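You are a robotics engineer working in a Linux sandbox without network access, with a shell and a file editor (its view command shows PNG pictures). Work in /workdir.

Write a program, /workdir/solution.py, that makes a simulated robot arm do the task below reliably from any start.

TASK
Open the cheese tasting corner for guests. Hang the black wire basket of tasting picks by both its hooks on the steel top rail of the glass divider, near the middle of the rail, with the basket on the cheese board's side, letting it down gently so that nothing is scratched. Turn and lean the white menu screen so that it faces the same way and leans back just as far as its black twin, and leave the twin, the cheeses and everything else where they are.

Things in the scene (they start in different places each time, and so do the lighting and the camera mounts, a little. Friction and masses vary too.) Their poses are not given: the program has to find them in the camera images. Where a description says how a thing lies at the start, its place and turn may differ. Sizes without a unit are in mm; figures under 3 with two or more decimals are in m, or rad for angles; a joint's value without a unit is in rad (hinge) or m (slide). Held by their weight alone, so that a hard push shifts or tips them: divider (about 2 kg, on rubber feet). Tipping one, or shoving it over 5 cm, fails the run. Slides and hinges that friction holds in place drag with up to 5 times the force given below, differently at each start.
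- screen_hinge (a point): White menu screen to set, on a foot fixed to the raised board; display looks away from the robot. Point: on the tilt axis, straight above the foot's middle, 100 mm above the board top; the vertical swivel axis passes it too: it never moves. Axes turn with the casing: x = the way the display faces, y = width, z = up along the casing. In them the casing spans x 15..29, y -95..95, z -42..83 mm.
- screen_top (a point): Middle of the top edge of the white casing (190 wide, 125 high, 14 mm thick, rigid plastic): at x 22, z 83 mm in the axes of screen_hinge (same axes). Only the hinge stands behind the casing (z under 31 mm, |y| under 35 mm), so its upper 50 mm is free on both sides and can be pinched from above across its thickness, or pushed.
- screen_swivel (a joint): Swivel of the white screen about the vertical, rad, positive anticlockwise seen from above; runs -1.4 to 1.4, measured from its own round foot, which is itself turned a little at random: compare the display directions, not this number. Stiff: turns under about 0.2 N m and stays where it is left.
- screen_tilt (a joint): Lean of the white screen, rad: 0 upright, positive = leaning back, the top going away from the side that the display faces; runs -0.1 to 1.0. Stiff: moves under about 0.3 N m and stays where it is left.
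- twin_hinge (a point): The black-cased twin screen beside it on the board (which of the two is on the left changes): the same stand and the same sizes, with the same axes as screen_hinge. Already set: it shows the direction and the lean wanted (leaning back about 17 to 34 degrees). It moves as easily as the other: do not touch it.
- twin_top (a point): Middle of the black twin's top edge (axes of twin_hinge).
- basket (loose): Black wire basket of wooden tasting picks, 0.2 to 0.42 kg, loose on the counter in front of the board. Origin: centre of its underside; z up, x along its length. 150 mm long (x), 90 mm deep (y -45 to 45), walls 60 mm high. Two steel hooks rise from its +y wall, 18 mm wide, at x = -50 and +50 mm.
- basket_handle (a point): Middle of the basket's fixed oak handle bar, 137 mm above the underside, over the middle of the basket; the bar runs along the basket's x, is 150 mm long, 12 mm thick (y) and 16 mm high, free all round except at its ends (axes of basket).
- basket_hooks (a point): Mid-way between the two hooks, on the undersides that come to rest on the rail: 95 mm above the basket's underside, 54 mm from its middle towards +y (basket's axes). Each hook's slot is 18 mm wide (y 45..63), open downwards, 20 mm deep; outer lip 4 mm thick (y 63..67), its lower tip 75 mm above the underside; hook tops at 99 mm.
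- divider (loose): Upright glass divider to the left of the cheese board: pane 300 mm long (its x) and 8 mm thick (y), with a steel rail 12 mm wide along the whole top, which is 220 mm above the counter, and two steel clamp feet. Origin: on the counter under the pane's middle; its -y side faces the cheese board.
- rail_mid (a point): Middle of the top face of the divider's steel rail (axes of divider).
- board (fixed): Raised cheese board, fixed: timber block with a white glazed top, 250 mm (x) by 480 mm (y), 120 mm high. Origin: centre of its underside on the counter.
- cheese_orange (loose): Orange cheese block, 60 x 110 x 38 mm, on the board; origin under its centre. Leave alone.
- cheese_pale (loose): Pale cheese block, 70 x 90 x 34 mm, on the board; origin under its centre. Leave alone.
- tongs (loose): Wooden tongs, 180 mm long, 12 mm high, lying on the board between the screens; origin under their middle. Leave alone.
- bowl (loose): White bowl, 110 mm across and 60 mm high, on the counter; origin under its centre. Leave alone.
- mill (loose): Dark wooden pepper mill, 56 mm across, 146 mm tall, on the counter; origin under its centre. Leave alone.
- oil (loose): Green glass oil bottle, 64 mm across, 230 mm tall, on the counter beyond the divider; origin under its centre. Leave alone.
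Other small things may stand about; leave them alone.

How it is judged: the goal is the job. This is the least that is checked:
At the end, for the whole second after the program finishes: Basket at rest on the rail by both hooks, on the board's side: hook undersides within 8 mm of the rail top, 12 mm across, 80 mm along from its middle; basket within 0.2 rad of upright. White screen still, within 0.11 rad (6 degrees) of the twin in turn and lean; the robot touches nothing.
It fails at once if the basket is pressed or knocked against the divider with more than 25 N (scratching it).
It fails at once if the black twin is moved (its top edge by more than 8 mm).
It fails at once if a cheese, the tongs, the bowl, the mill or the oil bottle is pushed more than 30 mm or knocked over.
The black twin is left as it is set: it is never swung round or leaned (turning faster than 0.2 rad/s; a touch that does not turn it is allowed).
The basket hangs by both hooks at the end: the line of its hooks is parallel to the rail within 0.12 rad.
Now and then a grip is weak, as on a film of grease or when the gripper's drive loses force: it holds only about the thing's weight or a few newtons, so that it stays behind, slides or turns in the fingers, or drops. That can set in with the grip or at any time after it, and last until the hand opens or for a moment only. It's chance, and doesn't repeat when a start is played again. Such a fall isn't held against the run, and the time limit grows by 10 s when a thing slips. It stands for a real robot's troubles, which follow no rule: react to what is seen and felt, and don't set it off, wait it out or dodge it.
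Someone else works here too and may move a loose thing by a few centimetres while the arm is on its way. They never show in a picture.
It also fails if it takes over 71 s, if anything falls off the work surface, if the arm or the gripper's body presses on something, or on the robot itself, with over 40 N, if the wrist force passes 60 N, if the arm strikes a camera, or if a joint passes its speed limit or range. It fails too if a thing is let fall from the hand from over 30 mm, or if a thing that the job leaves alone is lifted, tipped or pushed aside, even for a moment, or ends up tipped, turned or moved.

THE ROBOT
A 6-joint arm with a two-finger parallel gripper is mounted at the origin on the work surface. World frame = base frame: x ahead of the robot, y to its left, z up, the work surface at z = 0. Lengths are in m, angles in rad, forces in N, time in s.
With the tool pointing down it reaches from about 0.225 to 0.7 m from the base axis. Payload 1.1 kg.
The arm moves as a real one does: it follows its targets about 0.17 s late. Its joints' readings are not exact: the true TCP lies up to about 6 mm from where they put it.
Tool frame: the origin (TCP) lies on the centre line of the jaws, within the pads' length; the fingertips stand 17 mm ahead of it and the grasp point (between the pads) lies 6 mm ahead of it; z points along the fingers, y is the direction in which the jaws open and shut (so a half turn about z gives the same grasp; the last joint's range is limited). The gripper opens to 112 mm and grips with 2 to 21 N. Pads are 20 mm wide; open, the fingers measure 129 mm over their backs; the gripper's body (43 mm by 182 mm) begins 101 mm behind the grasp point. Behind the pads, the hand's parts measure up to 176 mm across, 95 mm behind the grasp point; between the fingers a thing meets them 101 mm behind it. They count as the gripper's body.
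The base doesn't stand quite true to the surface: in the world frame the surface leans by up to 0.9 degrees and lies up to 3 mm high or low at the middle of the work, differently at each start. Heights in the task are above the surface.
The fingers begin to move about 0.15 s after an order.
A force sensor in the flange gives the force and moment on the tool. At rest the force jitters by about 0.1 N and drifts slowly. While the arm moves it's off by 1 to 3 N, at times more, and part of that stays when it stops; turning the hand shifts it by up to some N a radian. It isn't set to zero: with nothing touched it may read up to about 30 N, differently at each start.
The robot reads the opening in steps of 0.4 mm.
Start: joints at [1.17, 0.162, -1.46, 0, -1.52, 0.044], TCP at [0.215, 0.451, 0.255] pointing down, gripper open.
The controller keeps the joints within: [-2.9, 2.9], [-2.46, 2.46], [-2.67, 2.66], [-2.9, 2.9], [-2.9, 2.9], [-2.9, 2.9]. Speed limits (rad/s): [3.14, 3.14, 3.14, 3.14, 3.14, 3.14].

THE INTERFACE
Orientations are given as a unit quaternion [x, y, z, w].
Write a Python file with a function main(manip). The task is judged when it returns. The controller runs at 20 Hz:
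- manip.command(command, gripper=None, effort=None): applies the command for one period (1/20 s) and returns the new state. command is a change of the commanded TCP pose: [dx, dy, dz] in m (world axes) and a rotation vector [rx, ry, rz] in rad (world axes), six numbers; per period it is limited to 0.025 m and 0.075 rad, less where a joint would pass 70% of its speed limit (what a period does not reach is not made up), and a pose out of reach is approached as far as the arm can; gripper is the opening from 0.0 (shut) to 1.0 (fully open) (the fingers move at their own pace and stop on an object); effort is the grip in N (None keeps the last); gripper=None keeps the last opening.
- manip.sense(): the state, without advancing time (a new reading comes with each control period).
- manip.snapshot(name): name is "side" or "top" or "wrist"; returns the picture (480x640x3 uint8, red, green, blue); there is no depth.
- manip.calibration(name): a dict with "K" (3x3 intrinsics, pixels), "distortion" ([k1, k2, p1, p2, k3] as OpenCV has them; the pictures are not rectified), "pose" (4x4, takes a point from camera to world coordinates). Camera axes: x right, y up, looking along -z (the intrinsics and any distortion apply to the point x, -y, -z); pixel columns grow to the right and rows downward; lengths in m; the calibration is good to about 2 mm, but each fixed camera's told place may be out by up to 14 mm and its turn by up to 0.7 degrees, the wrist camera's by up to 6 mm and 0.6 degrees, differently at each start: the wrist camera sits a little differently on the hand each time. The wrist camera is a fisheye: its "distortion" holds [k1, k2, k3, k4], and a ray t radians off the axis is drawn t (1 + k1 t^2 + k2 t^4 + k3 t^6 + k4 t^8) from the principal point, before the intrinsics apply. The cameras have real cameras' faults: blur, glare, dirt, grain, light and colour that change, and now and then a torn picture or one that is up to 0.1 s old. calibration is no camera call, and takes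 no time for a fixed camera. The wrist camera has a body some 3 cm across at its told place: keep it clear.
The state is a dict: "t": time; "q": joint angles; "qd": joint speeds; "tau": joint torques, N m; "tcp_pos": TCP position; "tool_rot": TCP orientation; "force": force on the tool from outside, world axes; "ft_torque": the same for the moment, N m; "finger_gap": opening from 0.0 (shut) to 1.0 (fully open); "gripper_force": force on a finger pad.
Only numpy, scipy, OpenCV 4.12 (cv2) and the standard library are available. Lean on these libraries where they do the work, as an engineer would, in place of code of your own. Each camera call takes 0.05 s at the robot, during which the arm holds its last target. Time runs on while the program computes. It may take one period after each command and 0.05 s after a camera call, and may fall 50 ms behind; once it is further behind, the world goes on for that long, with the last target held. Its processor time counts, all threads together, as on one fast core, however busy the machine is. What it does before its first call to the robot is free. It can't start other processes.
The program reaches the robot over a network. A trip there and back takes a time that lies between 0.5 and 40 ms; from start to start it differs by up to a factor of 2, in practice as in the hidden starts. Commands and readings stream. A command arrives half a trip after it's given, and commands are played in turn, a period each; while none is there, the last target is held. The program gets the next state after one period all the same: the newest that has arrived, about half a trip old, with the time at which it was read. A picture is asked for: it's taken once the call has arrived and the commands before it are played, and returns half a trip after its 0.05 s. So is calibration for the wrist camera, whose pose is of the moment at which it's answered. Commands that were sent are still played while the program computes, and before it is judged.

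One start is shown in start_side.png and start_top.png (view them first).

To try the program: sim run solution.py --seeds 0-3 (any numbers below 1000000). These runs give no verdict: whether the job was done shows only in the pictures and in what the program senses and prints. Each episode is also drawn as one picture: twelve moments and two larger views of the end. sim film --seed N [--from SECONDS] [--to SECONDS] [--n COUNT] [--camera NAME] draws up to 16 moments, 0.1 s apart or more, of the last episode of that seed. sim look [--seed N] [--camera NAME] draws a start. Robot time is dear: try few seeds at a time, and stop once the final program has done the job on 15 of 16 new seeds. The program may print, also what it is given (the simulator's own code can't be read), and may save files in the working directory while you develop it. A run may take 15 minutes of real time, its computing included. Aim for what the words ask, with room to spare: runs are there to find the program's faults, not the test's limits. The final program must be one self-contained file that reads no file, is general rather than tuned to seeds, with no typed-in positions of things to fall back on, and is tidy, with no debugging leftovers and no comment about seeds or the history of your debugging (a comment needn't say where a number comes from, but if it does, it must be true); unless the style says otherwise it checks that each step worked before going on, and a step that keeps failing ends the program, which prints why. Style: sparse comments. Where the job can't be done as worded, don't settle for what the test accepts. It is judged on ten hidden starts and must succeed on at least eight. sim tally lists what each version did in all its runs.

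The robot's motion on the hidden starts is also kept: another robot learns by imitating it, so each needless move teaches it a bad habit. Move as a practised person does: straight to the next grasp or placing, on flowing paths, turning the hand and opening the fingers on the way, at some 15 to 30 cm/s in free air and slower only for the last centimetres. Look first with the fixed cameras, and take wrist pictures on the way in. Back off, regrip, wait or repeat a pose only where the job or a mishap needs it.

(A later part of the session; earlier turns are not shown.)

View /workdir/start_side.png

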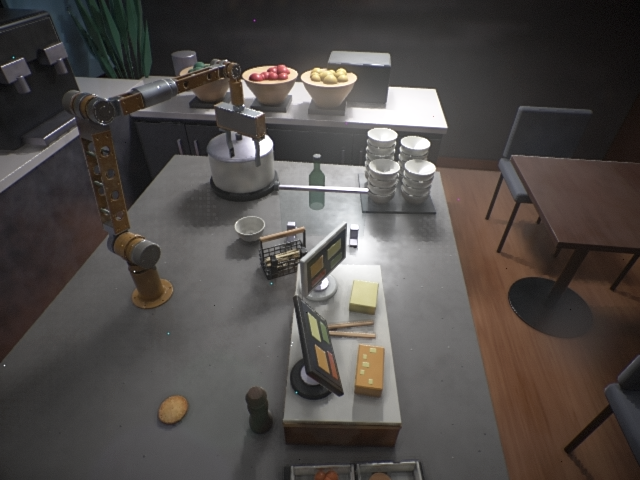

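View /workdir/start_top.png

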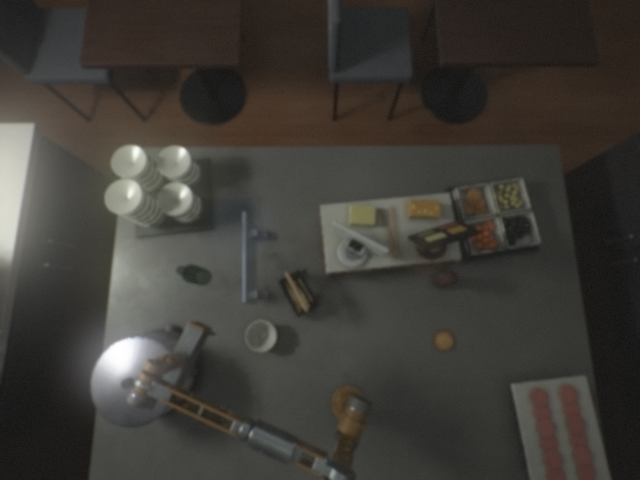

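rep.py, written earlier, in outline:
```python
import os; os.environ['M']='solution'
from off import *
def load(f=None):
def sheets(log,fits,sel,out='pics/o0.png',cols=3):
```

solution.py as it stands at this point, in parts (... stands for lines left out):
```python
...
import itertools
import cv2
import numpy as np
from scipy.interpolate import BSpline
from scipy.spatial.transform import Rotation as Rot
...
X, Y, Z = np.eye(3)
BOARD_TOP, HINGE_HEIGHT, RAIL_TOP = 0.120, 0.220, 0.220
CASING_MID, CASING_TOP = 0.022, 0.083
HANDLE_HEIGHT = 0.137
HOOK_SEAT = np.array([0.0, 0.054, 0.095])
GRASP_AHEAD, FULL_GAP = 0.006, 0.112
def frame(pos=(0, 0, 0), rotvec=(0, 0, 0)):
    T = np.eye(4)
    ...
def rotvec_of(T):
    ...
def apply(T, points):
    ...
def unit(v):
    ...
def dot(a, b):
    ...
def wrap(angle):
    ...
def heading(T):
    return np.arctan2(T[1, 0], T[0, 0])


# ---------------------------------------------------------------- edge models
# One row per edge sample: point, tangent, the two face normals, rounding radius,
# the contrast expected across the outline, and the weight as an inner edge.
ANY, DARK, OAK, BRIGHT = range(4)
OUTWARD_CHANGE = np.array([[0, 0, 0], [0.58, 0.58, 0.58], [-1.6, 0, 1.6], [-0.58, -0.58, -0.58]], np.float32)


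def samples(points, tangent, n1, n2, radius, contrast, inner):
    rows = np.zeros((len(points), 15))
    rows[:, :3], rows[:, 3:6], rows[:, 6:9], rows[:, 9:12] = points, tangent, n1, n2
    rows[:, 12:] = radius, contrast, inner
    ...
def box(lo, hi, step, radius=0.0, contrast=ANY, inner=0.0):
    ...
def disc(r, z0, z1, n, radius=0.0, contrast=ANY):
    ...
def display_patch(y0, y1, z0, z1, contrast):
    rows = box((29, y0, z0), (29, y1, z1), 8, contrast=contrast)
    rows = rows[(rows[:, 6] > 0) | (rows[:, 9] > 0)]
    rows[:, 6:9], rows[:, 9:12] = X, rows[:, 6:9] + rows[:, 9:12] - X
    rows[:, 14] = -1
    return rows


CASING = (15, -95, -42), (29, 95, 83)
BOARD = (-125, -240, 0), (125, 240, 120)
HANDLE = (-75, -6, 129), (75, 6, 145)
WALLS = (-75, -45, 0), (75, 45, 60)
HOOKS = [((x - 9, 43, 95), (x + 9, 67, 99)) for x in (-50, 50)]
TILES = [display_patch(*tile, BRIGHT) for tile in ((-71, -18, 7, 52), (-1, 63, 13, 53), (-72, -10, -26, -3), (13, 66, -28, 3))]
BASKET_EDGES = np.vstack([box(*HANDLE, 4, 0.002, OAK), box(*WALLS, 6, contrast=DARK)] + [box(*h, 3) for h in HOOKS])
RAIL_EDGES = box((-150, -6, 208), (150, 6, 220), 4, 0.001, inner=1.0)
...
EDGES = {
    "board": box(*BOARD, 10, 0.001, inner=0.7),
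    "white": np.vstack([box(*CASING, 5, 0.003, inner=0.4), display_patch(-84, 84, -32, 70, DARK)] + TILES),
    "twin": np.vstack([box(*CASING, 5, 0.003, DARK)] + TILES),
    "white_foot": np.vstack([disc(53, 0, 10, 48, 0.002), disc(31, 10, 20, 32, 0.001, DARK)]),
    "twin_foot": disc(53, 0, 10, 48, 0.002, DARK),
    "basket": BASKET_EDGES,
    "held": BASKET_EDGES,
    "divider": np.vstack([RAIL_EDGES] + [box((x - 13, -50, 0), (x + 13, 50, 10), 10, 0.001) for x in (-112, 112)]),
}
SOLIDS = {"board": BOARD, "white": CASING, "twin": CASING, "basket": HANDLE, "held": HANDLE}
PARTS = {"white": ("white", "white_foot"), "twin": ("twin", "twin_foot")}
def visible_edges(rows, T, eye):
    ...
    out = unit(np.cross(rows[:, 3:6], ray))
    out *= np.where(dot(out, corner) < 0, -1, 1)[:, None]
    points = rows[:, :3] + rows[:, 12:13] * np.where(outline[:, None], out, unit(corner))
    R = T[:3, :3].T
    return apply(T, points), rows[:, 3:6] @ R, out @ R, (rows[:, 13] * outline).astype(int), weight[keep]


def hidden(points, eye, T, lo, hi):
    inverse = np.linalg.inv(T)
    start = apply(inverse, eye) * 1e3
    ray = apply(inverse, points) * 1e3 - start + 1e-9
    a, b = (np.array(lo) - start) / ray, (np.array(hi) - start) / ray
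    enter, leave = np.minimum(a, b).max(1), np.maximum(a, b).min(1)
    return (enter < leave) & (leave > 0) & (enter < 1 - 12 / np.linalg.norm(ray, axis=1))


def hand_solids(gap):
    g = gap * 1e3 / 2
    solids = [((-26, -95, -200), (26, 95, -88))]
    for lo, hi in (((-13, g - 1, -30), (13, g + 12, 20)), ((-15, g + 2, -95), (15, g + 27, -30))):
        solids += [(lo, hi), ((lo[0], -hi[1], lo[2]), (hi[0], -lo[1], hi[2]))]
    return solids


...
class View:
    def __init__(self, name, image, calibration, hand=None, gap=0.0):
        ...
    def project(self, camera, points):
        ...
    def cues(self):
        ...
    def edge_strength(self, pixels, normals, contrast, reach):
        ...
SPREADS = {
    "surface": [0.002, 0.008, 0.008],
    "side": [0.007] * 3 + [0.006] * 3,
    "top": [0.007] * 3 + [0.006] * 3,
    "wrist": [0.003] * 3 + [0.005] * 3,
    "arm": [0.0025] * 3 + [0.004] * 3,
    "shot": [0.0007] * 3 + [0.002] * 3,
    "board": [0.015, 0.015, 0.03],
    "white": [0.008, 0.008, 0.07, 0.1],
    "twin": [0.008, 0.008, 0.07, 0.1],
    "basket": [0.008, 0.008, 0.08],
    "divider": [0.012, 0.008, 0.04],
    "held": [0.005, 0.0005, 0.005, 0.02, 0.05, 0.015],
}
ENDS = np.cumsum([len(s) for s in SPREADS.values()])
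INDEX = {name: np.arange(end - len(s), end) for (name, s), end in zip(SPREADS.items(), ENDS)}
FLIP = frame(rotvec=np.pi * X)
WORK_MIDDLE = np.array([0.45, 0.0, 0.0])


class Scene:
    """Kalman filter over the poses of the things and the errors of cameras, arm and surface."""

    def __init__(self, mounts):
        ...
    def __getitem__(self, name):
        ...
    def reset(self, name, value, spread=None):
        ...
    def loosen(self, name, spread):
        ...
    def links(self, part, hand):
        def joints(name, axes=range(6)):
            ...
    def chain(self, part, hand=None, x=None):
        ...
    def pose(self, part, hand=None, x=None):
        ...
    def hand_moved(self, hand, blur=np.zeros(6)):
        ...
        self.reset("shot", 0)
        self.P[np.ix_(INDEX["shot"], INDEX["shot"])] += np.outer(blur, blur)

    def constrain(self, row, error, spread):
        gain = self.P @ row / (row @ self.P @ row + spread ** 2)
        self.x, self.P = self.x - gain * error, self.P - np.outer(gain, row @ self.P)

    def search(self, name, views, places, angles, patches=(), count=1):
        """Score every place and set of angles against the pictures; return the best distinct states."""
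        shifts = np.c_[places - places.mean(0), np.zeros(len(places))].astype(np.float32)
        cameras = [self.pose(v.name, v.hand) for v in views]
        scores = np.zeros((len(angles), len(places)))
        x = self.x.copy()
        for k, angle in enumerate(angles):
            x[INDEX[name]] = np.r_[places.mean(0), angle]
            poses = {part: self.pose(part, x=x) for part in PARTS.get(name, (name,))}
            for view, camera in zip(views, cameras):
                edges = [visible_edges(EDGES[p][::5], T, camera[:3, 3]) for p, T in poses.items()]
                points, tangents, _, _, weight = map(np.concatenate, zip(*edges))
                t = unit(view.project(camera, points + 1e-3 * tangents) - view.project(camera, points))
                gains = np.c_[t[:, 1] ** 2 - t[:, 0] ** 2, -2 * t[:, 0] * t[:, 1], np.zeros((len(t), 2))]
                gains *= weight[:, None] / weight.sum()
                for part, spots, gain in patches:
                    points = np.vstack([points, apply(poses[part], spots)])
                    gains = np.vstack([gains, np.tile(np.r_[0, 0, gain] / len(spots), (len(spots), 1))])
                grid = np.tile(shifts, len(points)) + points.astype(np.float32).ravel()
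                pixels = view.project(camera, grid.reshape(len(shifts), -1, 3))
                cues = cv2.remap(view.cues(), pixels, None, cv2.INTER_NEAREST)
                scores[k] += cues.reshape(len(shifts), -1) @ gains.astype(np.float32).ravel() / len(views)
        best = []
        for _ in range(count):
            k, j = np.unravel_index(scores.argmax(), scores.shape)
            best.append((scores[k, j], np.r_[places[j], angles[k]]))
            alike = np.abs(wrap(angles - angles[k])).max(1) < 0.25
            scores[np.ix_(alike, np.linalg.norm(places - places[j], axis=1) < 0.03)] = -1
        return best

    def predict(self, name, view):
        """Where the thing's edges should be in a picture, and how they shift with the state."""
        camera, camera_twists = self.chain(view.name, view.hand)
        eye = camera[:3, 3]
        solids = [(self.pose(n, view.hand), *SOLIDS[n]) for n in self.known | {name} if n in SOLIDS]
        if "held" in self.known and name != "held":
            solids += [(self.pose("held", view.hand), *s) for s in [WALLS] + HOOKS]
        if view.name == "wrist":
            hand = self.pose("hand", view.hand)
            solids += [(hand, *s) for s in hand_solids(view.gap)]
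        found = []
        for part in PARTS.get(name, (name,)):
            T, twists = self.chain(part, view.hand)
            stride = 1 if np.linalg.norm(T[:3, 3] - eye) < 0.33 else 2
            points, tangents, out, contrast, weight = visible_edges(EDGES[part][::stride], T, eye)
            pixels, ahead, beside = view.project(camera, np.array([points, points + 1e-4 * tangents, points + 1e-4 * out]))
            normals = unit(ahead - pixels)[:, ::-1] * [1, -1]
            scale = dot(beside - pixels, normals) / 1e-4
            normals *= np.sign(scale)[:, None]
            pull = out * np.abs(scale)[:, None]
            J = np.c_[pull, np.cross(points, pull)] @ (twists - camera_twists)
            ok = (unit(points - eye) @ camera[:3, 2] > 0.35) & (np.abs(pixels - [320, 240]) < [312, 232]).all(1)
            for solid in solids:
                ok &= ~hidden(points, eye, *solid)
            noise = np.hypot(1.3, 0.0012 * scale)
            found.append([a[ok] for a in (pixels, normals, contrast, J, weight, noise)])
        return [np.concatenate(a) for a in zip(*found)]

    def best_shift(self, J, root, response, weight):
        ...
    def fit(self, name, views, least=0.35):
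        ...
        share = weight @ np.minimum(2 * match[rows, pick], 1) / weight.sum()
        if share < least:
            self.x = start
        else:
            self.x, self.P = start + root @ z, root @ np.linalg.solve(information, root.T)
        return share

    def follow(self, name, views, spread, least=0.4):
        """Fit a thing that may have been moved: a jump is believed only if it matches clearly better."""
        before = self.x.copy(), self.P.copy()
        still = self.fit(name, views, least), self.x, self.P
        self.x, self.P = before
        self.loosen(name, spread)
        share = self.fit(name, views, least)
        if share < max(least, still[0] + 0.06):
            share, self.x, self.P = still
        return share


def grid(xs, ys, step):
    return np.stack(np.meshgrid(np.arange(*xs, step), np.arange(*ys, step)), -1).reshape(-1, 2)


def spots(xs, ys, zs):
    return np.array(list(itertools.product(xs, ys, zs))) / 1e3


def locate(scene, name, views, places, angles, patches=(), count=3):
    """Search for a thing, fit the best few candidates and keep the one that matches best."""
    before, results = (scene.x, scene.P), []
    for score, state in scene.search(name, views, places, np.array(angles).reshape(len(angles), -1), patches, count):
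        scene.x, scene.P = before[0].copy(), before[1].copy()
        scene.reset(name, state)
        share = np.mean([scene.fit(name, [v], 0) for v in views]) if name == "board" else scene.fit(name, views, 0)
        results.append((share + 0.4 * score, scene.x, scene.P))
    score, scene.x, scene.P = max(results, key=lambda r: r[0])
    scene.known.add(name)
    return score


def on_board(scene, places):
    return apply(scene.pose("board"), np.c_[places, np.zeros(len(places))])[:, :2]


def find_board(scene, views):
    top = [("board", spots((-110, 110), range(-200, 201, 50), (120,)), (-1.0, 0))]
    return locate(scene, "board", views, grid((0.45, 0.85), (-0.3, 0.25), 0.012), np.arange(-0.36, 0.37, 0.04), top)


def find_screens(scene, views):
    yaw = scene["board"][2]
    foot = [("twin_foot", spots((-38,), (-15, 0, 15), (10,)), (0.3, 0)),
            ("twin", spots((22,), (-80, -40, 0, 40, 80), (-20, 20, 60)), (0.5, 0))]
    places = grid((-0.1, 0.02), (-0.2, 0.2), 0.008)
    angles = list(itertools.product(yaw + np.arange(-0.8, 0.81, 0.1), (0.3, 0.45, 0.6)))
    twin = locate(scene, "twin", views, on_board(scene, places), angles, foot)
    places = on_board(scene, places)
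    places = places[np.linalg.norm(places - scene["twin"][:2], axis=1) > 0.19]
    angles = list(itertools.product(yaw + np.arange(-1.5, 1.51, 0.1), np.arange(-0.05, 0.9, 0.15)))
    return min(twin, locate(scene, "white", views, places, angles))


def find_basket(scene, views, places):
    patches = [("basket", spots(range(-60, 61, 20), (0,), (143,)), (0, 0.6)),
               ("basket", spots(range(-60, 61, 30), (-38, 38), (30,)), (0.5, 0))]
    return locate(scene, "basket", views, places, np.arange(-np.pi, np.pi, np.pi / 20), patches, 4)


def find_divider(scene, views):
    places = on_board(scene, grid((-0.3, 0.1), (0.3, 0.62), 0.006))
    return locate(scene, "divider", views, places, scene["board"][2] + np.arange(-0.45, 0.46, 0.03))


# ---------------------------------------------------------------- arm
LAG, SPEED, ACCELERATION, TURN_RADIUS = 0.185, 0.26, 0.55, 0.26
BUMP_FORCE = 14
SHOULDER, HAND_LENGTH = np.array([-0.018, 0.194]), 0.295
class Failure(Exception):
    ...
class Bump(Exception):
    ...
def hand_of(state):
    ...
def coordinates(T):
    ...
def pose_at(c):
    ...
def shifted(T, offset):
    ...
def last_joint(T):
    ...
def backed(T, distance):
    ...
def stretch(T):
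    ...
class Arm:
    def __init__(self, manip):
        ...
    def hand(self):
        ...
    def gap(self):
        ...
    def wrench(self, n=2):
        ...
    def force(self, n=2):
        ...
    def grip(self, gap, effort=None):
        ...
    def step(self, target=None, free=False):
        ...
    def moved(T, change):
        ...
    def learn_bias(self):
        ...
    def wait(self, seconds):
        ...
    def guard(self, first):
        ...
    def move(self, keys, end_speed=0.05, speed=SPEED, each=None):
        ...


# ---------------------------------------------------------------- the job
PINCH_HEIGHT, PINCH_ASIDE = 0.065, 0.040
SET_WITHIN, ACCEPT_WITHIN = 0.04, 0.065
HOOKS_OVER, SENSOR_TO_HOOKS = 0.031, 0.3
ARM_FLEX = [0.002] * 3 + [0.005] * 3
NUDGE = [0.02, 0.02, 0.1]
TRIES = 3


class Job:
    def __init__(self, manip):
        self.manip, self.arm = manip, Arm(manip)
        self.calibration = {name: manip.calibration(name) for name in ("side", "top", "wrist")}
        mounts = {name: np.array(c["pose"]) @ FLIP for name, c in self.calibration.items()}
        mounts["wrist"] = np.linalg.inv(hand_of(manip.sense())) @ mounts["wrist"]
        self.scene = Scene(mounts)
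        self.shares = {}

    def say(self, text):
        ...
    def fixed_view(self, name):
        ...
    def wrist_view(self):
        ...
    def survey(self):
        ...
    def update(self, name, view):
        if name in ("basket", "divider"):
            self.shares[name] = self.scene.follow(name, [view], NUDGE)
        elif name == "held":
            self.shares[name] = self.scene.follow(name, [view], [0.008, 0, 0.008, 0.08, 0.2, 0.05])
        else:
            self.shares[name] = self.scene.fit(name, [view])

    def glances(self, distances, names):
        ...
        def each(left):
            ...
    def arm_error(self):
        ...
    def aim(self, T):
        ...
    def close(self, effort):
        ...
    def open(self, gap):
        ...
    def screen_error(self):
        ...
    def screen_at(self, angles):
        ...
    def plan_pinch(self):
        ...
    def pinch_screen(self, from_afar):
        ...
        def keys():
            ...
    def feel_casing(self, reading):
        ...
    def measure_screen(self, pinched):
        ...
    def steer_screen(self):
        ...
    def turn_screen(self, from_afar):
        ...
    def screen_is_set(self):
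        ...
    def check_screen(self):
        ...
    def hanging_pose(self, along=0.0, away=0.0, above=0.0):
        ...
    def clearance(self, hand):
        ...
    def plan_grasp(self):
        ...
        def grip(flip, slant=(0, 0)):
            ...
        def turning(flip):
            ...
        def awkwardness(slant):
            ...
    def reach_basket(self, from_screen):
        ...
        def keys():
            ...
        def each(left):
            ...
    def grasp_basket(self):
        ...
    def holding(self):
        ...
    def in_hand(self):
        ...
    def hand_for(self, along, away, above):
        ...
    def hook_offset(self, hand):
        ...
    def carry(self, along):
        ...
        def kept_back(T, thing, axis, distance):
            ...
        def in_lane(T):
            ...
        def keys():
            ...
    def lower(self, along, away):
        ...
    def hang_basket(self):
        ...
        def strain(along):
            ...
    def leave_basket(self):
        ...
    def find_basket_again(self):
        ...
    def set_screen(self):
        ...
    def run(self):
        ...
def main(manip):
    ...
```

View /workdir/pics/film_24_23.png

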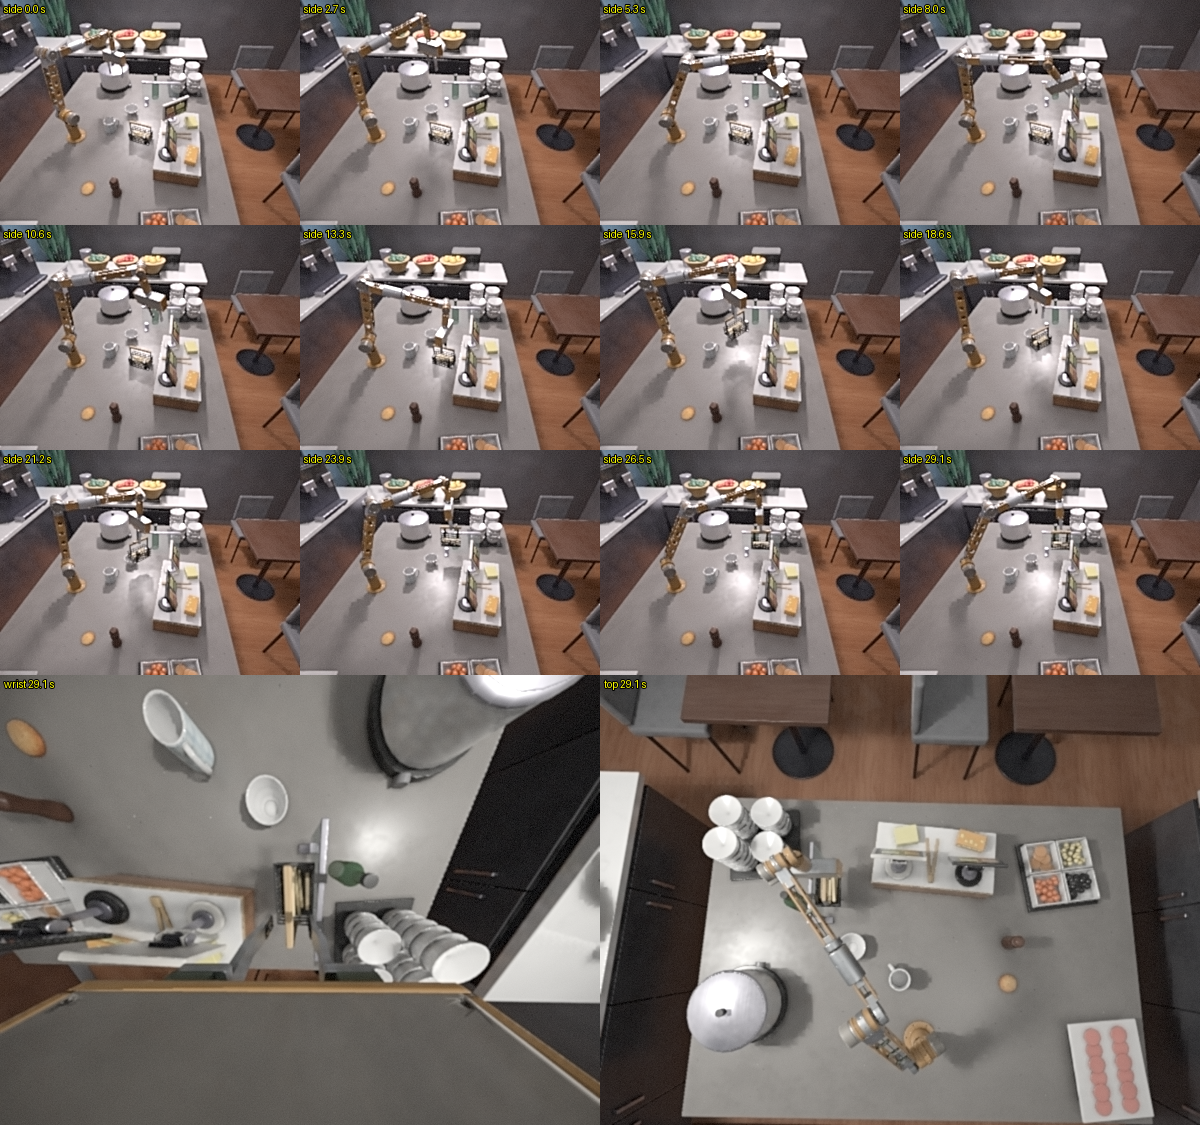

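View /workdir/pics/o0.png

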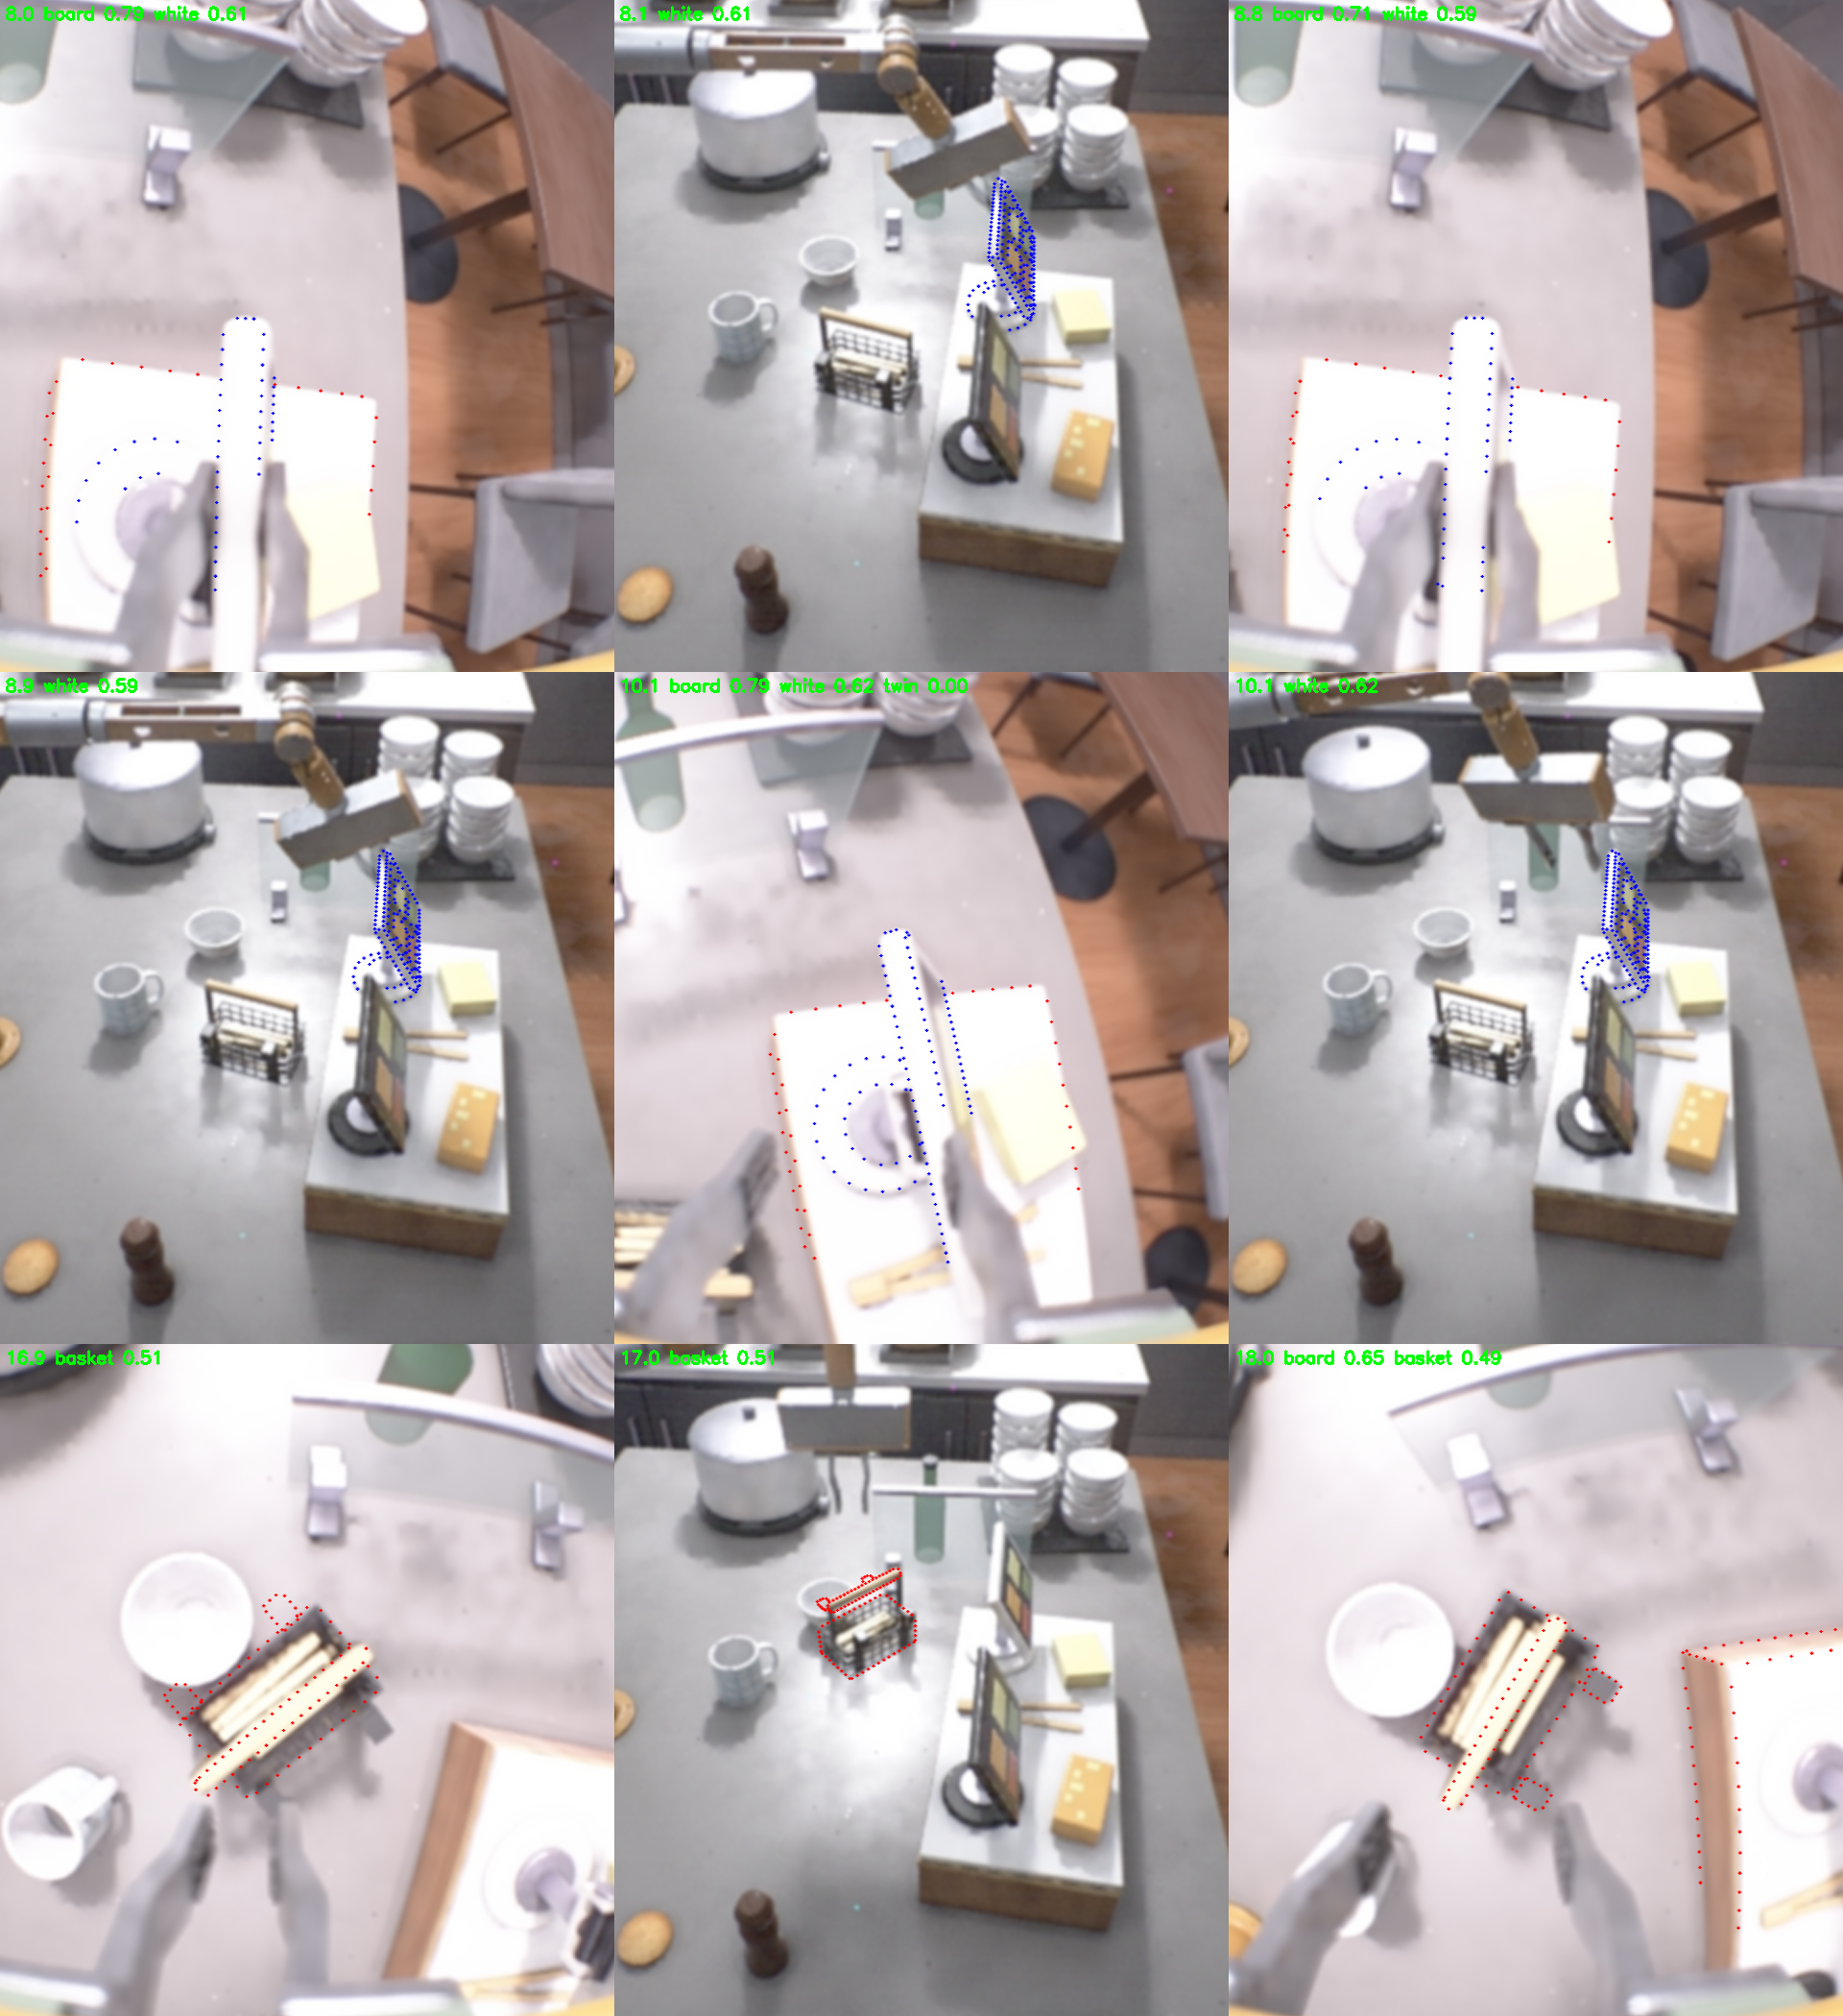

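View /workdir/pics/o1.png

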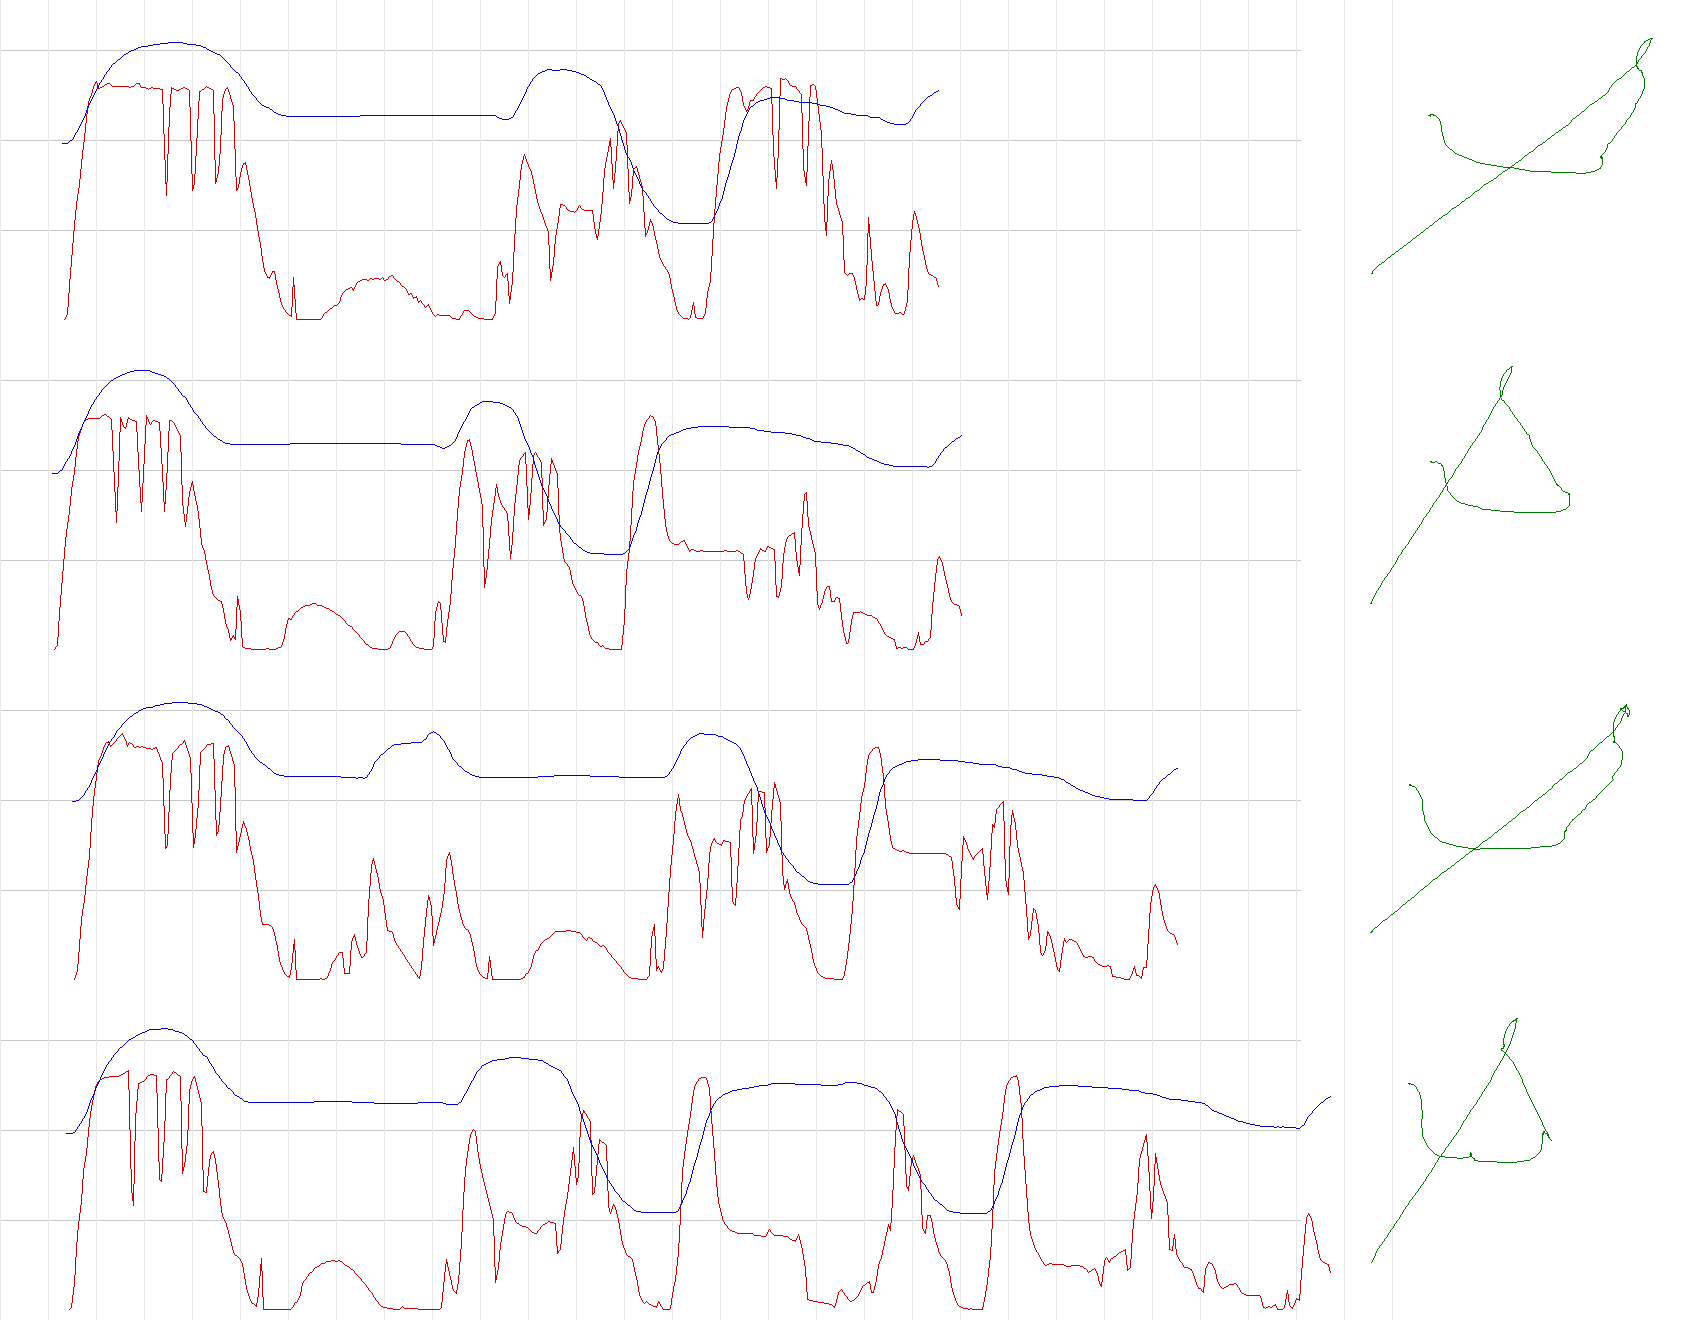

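```bash
cd /workdir; sed -i 's/\[-1.6, 0, 1.6\]/[-1.9, -0.3, 1.3]/' solution.py; cat > ev.py <<'E'
from rep import *
from multiprocessing import Pool
def one(f):
    log,fits=load(f); cal={a[0]:r for n,a,r in log if n=='calibration'}; mounts=fits[0][7]; o=[f[-10:-4]]
    def view(k,vs):
        i=max(j for j in range(k) if log[j][0]=='snapshot' and log[j][1][0]==vs[0]); return i,View(vs[0],log[i][2],cal[vs[0]],vs[1],vs[2])
    sc=Scene(mounts); vs=[view(fits[0][0],(n,None,0))[1] for n in('side','top')]
    find_board(sc,vs); find_screens(sc,vs); t0=sc['twin'].copy()
    x,P=sc.x.copy(),sc.P.copy(); s=find_basket(sc,vs,on_board(sc,grid((-0.4,-0.17),(-0.26,0.26),0.009))); b=sc['basket'].copy(); good=sc.x.copy(),sc.P.copy()
    sc.x,sc.P=x,P; pat=[("basket", spots(range(-60, 61, 20), (0,), (143,)), (0, 0.6)),("basket", spots(range(-60, 61, 30), (-38, 38), (30,)), (0.5, 0))]
    s2=locate(sc,'basket',vs,b[:2]+grid((-.009,.01),(-.009,.01),.009),b[2]+np.pi+np.array([-.08,0,.08]),pat,1)
    o.append('flip %.2f/%.2f'%(s,s2)); sc.x,sc.P=good; find_divider(sc,vs)
    # nudge test and later looks at the screens
    rng=np.random.default_rng(1); done=set(); res=[]; later=[]
    for k,name,vv,share,x,hold,known,_ in fits:
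        if vv[0][0]!='wrist' or name not in('basket','held') or len(vv)>1: continue
        i,v=view(k,vv[0])
        if i in done: continue
        done.add(i)
        s=Scene(mounts); s.hold=hold; s.known=known; s.x=x.copy(); s.P=good[1]*.3; s.reset('shot',s['shot']); s.loosen('shot',[.002]*3+[.005]*3)
        later.append((v,s.x.copy(),hold,known))
        if name=='basket':
            s.loosen('basket',NUDGE); s.fit('basket',[v]); ref=s['basket'].copy(); n=0
            for _ in range(8):
                s.x=x.copy(); s.P=good[1]*.3; a=rng.uniform(0,7); s.x[INDEX['basket']]=ref+[.04*np.cos(a),.04*np.sin(a),rng.uniform(-.2,.2)]
                s.follow('basket',[v],NUDGE); n+=np.abs((s['basket']-ref)*[1,1,.1]).max()<.005
            res.append(int(n))
    o.append('nudge %s'%res[:4])
    x=later[0][1]; est=np.r_[x[INDEX['white']][2:],x[INDEX['twin']][2:]]; s=Scene(mounts); s.x=x.copy(); s.P=good[1]*.3
    s.loosen('white',[.002,.002,.05,.05]); s.loosen('twin',[.002,.002,.05,.05]); cnt=np.zeros(2)
    for v,xx,hold,known in later[:7]:
        s.hold,s.known=hold,known; s.x[INDEX['held']]=xx[INDEX['held']]
        s.reset('shot',xx[INDEX['shot']],[.002]*3+[.005]*3); s.reset('arm',xx[INDEX['arm']]); s.fit('board',[v])
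        cnt+=[s.fit(n,[v])>.35 for n in('white','twin')]
    o.append('survey twin d %s | later-est %s n %s final %s'%(t0[2:]-est[2:],np.r_[s['white'][2:],s['twin'][2:]]-est,cnt,s['twin'][2:]-s['white'][2:]))
    return ' '.join(o)
if __name__=='__main__':
    for r in Pool(4).map(one,sorted(glob.glob('d/r_*'))[int(sys.argv[1]):]): print(r)
E
OPENBLAS_NUM_THREADS=1 python3 ev.py 0
```

```text
442668 flip 1.42/1.21 nudge [5, 4, 5, 2] survey twin d [ 0.025 -0.036] | later-est [ 0.022  0.004 -0.021  0.007] n [6. 4.] final [-0.097  0.012]
637593 flip 1.04/0.98 nudge [5, 3, 3, 2] survey twin d [ 0.002 -0.003] | later-est [-0.018  0.01   0.009  0.031] n [2. 4.] final [0.03  0.037]
639782 flip 1.28/1.11 nudge [7, 5, 5, 1] survey twin d [ 0.003 -0.002] | later-est [ 0.001 -0.002  0.    -0.   ] n [5. 0.] final [ 0. -0.]
641693 flip 1.14/1.02 nudge [5, 6, 4, 3] survey twin d [-0.001  0.002] | later-est [ 0.006 -0.005 -0.007  0.005] n [4. 4.] final [0.015 0.021]
644352 flip 1.22/1.03 nudge [8, 5, 4, 3] survey twin d [0.02 0.  ] | later-est [-0.    -0.014 -0.003  0.154] n [4. 4.] final [0.016 0.185]
797848 flip 1.12/1.04 nudge [5, 1, 4, 4] survey twin d [0.01 0.  ] | later-est [-0.005 -0.013 -0.003 -0.023] n [7. 7.] final [ 0.013 -0.009]
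798038 flip 1.27/1.14 nudge [8, 7, 5, 0] survey twin d [ 0.002 -0.008] | later-est [-0.002  0.012  0.     0.029] n [6. 3.] final [0.017 0.026]
798348 flip 1.08/0.97 nudge [7, 4, 5, 1] survey twin d [ 0.016 -0.038] | later-est [-0.004  0.01  -0.004  0.04 ] n [7. 7.] final [0.046 0.079]
798933 flip 1.13/1.08 nudge [5, 2, 2, 2] survey twin d [-0.001 -0.003] | later-est [-0.01   0.008 -0.039  0.007] n [5. 2.] final [-0.011  0.014]
832952 flip 1.28/1.21 nudge [4, 5, 3, 1] survey twin d [ 0.011 -0.023] | later-est [ 0.027  0.095 -0.04   0.018] n [3. 5.] final [-0.051 -0.041]
833727 flip 1.09/0.98 nudge [6, 3, 5, 5] survey twin d [ 0.021 -0.039] | later-est [-0.007  0.009 -0.01   0.024] n [5. 4.] final [-0.001  0.02 ]
949059 flip 1.11/1.00 nudge [5, 6, 7, 3] survey twin d [ 0.004 -0.03 ] | later-est [ 0.     0.014 -0.004  0.022] n [7. 7.] final [-0.035  0.011]
957809 flip 1.22/1.05 nudge [7, 4, 8, 2] survey twin d [ 0.014 -0.009] | later-est [ 0.012  0.008 -0.009  0.015] n [4. 5.] final [0.001 0.028]
958661 flip 1.17/1.07 nudge [5, 3, 3, 1] survey twin d [-0.002 -0.032] | later-est [ 0.004  0.014 -0.004  0.005] n [7. 7.] final [-0.006  0.005]
960844 flip 1.08/1.02 nudge [5, 2, 1, 2] survey twin d [0.006 0.001] | later-est [-0.011 -0.001 -0.02  -0.011] n [7. 6.] final [ 0.002 -0.058]
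```

```bash
cd /workdir; python3 - <<'E'
exec(open('ed.py').read())
between("def hidden(","def hand_solids",'''def hidden(points, eye, T, lo, hi, margin=12):
    """Whether the line of sight meets a box more than margin mm short of each point."""
    inverse = np.linalg.inv(T)
    start = apply(inverse, eye) * 1e3
    ray = apply(inverse, points) * 1e3 - start + 1e-9
    a, b = (np.array(lo) - start) / ray, (np.array(hi) - start) / ray
    enter, leave = np.minimum(a, b).max(1), np.maximum(a, b).min(1)
    return (enter < leave) & (leave > 0) & (enter < 1 - margin / np.linalg.norm(ray, axis=1))


''')
rep('''            noise = np.hypot''','''            if part in PARTS:
                ok &= (contrast == BRIGHT) | ~hidden(points, eye, T, *HINGE, margin=-200)
            noise = np.hypot''')
rep("BOARD = (-125","HINGE = (-20, -35, -30), (14, 35, 31)\nBOARD = (-125")
between("    def follow(","def grid(",'''    def trial(self, name, views, state, spread=None):
        """Fit a thing afresh from state. Returns the share found and the filter it would give."""
        before = self.x, self.P
        self.x, self.P = self.x.copy(), self.P.copy()
        self.reset(name, state, spread)
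        fits = [[view] for view in views] if name == "board" else [views]
        result = np.mean([self.fit(name, some, 0) for some in fits]), self.x, self.P
        self.x, self.P = before
        return result

    def follow(self, name, view):
        """Fit a thing that may have been moved: a jump is believed only if it matches clearly better."""
        before = self.x.copy(), self.P.copy()
        best = self.fit(name, [view], FOUND), self.x, self.P
        if best[0] < SURE:
            self.x, self.P = before
            if name == "held":
                self.loosen(name, SLIP)
                moved = [(self.fit(name, [view], FOUND), self.x, self.P)]
            else:
                places, angles = self[name][:2] + grid((-0.05, 0.051), (-0.05, 0.051), 0.004), np.arange(-0.3, 0.31, 0.06)
                found = self.search(name, [view], places, self[name][2] + angles[:, None], 2)
                moved = [self.trial(name, [view], state, [0.003, 0.003, 0.03]) for _, state in found]
            moved = max(moved, key=lambda result: result[0])
            best = moved if moved[0] > max(FOUND, best[0] + 0.08) else best
        share, self.x, self.P = best
        return share


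''')
between("def locate(","def on_board",'''def locate(scene, name, views, places, angles, count=3):
    """Search for a thing, fit the best few candidates and keep the one that matches best."""
    results = []
    for score, state in scene.search(name, views, places, np.reshape(angles, (len(angles), -1)), count):
        share, x, P = scene.trial(name, views, state)
        results.append((share + 0.4 * score, x, P))
    score, scene.x, scene.P = max(results, key=lambda result: result[0])
    scene.known.add(name)
    return score


''')
between("def spots(","def locate(","")
rep('''PARTS = {''','''PATCHES = {
    "board": [(spots((-110, 110), range(-200, 201, 50), (120,)), (-1.0, 0))],
    "twin": [(spots((22,), range(-80, 81, 40), (-20, 20, 60)), (0.5, 0))],
    "twin_foot": [(spots((-38,), (-15, 0, 15), (10,)), (0.3, 0))],
    "basket": [(spots(range(-60, 61, 20), (0,), (143,)), (0, 0.6)),
               (spots(range(-60, 61, 30), (-38, 38), (30,)), (0.5, 0))],
}
PARTS = {''')
rep("PATCHES = {","# Points inside the things, with how much darkness and oak colour count there in a search.\nPATCHES = {")
rep('''CASING = (15''','''def spots(xs, ys, zs):
    return np.array(list(itertools.product(xs, ys, zs))) / 1e3


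CASING = (15''')
rep("angles, patches=(), count=1)","angles, count=1)")
rep('''                for part, spots, gain in patches:
                    points = np.vstack([points, apply(poses[part], spots)])
                    gains = np.vstack([gains, np.tile(np.r_[0, 0, gain] / len(spots), (len(spots), 1))])
                grid = np.tile(shifts, len(points)) + points.astype(np.float32).ravel()
                pixels = view.project(camera, grid.reshape(len(shifts), -1, 3))''','''                for part, T in poses.items():
                    for patch, gain in PATCHES.get(part, ()):
                        points = np.vstack([points, apply(T, patch)])
                        gains = np.vstack([gains, np.tile(np.r_[0, 0, gain] / len(patch), (len(patch), 1))])
                placed = np.tile(shifts, len(points)) + points.astype(np.float32).ravel()
                pixels = view.project(camera, placed.reshape(len(shifts), -1, 3))''')
between("def find_board","def find_divider",'''def find_board(scene, views):
    return locate(scene, "board", views, grid((0.45, 0.85), (-0.3, 0.25), 0.012), np.arange(-0.36, 0.37, 0.04))


def find_screens(scene, views):
    yaw = scene["board"][2]
    places = on_board(scene, grid((-0.1, 0.02), (-0.2, 0.2), 0.008))
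    angles = list(itertools.product(yaw + np.arange(-0.8, 0.81, 0.1), (0.3, 0.45, 0.6)))
    twin = locate(scene, "twin", views, places, angles)
    places = places[np.linalg.norm(places - scene["twin"][:2], axis=1) > 0.19]
    angles = list(itertools.product(yaw + np.arange(-1.5, 1.51, 0.1), np.arange(-0.05, 0.9, 0.15)))
    return min(twin, locate(scene, "white", views, places, angles))


def find_basket(scene, views, places):
    return locate(scene, "basket", views, places, np.arange(-np.pi, np.pi, np.pi / 20), 4)


''')
rep("WORK_MIDDLE =","SLIP = [0.008, 0, 0.008, 0.08, 0.2, 0.05]\nFOUND, SURE = 0.4, 0.62\nWORK_MIDDLE =")
rep("NUDGE = [0.02, 0.02, 0.1]\n","")
between("        if name in (\"basket\", \"divider\"):","        else:\n            self.shares",'''        if name in ("basket", "divider", "held"):
            self.shares[name] = self.scene.follow(name, view)
''')
save()
s=open('ev.py').read()
s=s.replace("]),pat,1)","]),1)").replace('; pat=[("basket", spots(range(-60, 61, 20), (0,), (143,)), (0, 0.6)),("basket", spots(range(-60, 61, 30), (-38, 38), (30,)), (0.5, 0))]','')
s=s.replace("s.loosen('basket',NUDGE); s.fit('basket',[v]); ref=s['basket'].copy(); n=0","s.loosen('basket',[.003,.003,.03]); s.follow('basket',v); ref=s['basket'].copy(); n=0; fl.append((s.trial('basket',[v],ref,[.002,.002,.02])[0],s.trial('basket',[v],ref+[0,0,np.pi],[.002,.002,.02])[0])); tt=time.process_time()")
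s=s.replace("s.follow('basket',[v],NUDGE)","s.follow('basket',v)").replace("res=[];","res=[]; fl=[];").replace("res.append(int(n))","res.append(int(n)); tt=(time.process_time()-tt)/8")
s=s.replace("o.append('nudge %s'%res[:4])","o.append('nudge %s %.3f '%(res[:4],tt)+' '.join('%.2f/%.2f'%p for p in fl[:4]))")
s=s.replace("    x=later[0][1];","    return ' '.join(o)+' twin %s'%(t0[2:]-later[0][1][INDEX['twin']][2:])\n    x=later[0][1];")
open('ev.py','w').write(s)
E
OPENBLAS_NUM_THREADS=1 python3 ev.py 0
```

```text
442668 flip 1.42/1.24 nudge [8, 8, 8, 8] 0.061 0.90/0.73 0.82/0.65 0.83/0.64 0.87/0.69 twin [ 0.027 -0.041]
637593 flip 1.05/0.97 nudge [8, 8, 8, 8] 0.066 0.68/0.59 0.57/0.47 0.54/0.44 0.64/0.48 twin [ 0.001 -0.004]
639782 flip 1.25/1.12 nudge [8, 8, 8, 8] 0.065 0.65/0.47 0.76/0.61 0.79/0.62 0.80/0.65 twin [ 0.003 -0.005]
641693 flip 1.14/1.02 nudge [8, 8, 8, 0] 0.064 0.77/0.64 0.78/0.57 0.87/0.65 0.89/0.66 twin [-0.004 -0.006]
644352 flip 1.20/1.04 nudge [8, 8, 8, 8] 0.051 0.75/0.58 0.83/0.61 0.85/0.64 0.84/0.66 twin [0.04  0.038]
797848 flip 1.11/1.05 nudge [8, 8, 8, 8] 0.061 0.74/0.56 0.75/0.67 0.79/0.71 0.77/0.67 twin [ 0.011 -0.002]
798038 flip 1.27/1.14 nudge [8, 8, 8, 8] 0.059 0.75/0.51 0.71/0.54 0.83/0.62 0.76/0.62 twin [ 0.    -0.011]
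798348 flip 1.08/0.98 nudge [8, 8, 8, 8] 0.071 0.78/0.60 0.70/0.61 0.75/0.60 0.75/0.65 twin [ 0.017 -0.04 ]
798933 flip 1.13/1.08 nudge [8, 8, 8, 8] 0.068 0.60/0.47 0.73/0.58 0.71/0.59 0.70/0.57 twin [-0.    -0.005]
832952 flip 1.29/1.21 nudge [8, 8, 8, 8] 0.062 0.57/0.39 0.59/0.45 0.63/0.51 0.62/0.52 twin [ 0.015 -0.026]
833727 flip 1.08/0.97 nudge [8, 8, 8, 8] 0.064 0.65/0.44 0.73/0.60 0.79/0.63 0.74/0.60 twin [ 0.02  -0.036]
949059 flip 1.10/1.00 nudge [8, 8, 8, 8] 0.042 0.70/0.56 0.72/0.60 0.73/0.61 0.76/0.69 twin [-0.01  -0.027]
957809 flip 1.22/1.05 nudge [8, 8, 8, 8] 0.067 0.60/0.38 0.72/0.56 0.65/0.61 0.69/0.55 twin [ 0.013 -0.008]
958661 flip 1.13/1.07 nudge [8, 8, 8, 8] 0.067 0.66/0.49 0.67/0.48 0.69/0.55 0.64/0.50 twin [-0.007 -0.029]
960844 flip 1.09/1.03 nudge [8, 8, 8, 8] 0.045 0.63/0.53 0.54/0.39 0.58/0.40 0.63/0.51 twin [ 0.006 -0.   ]
```

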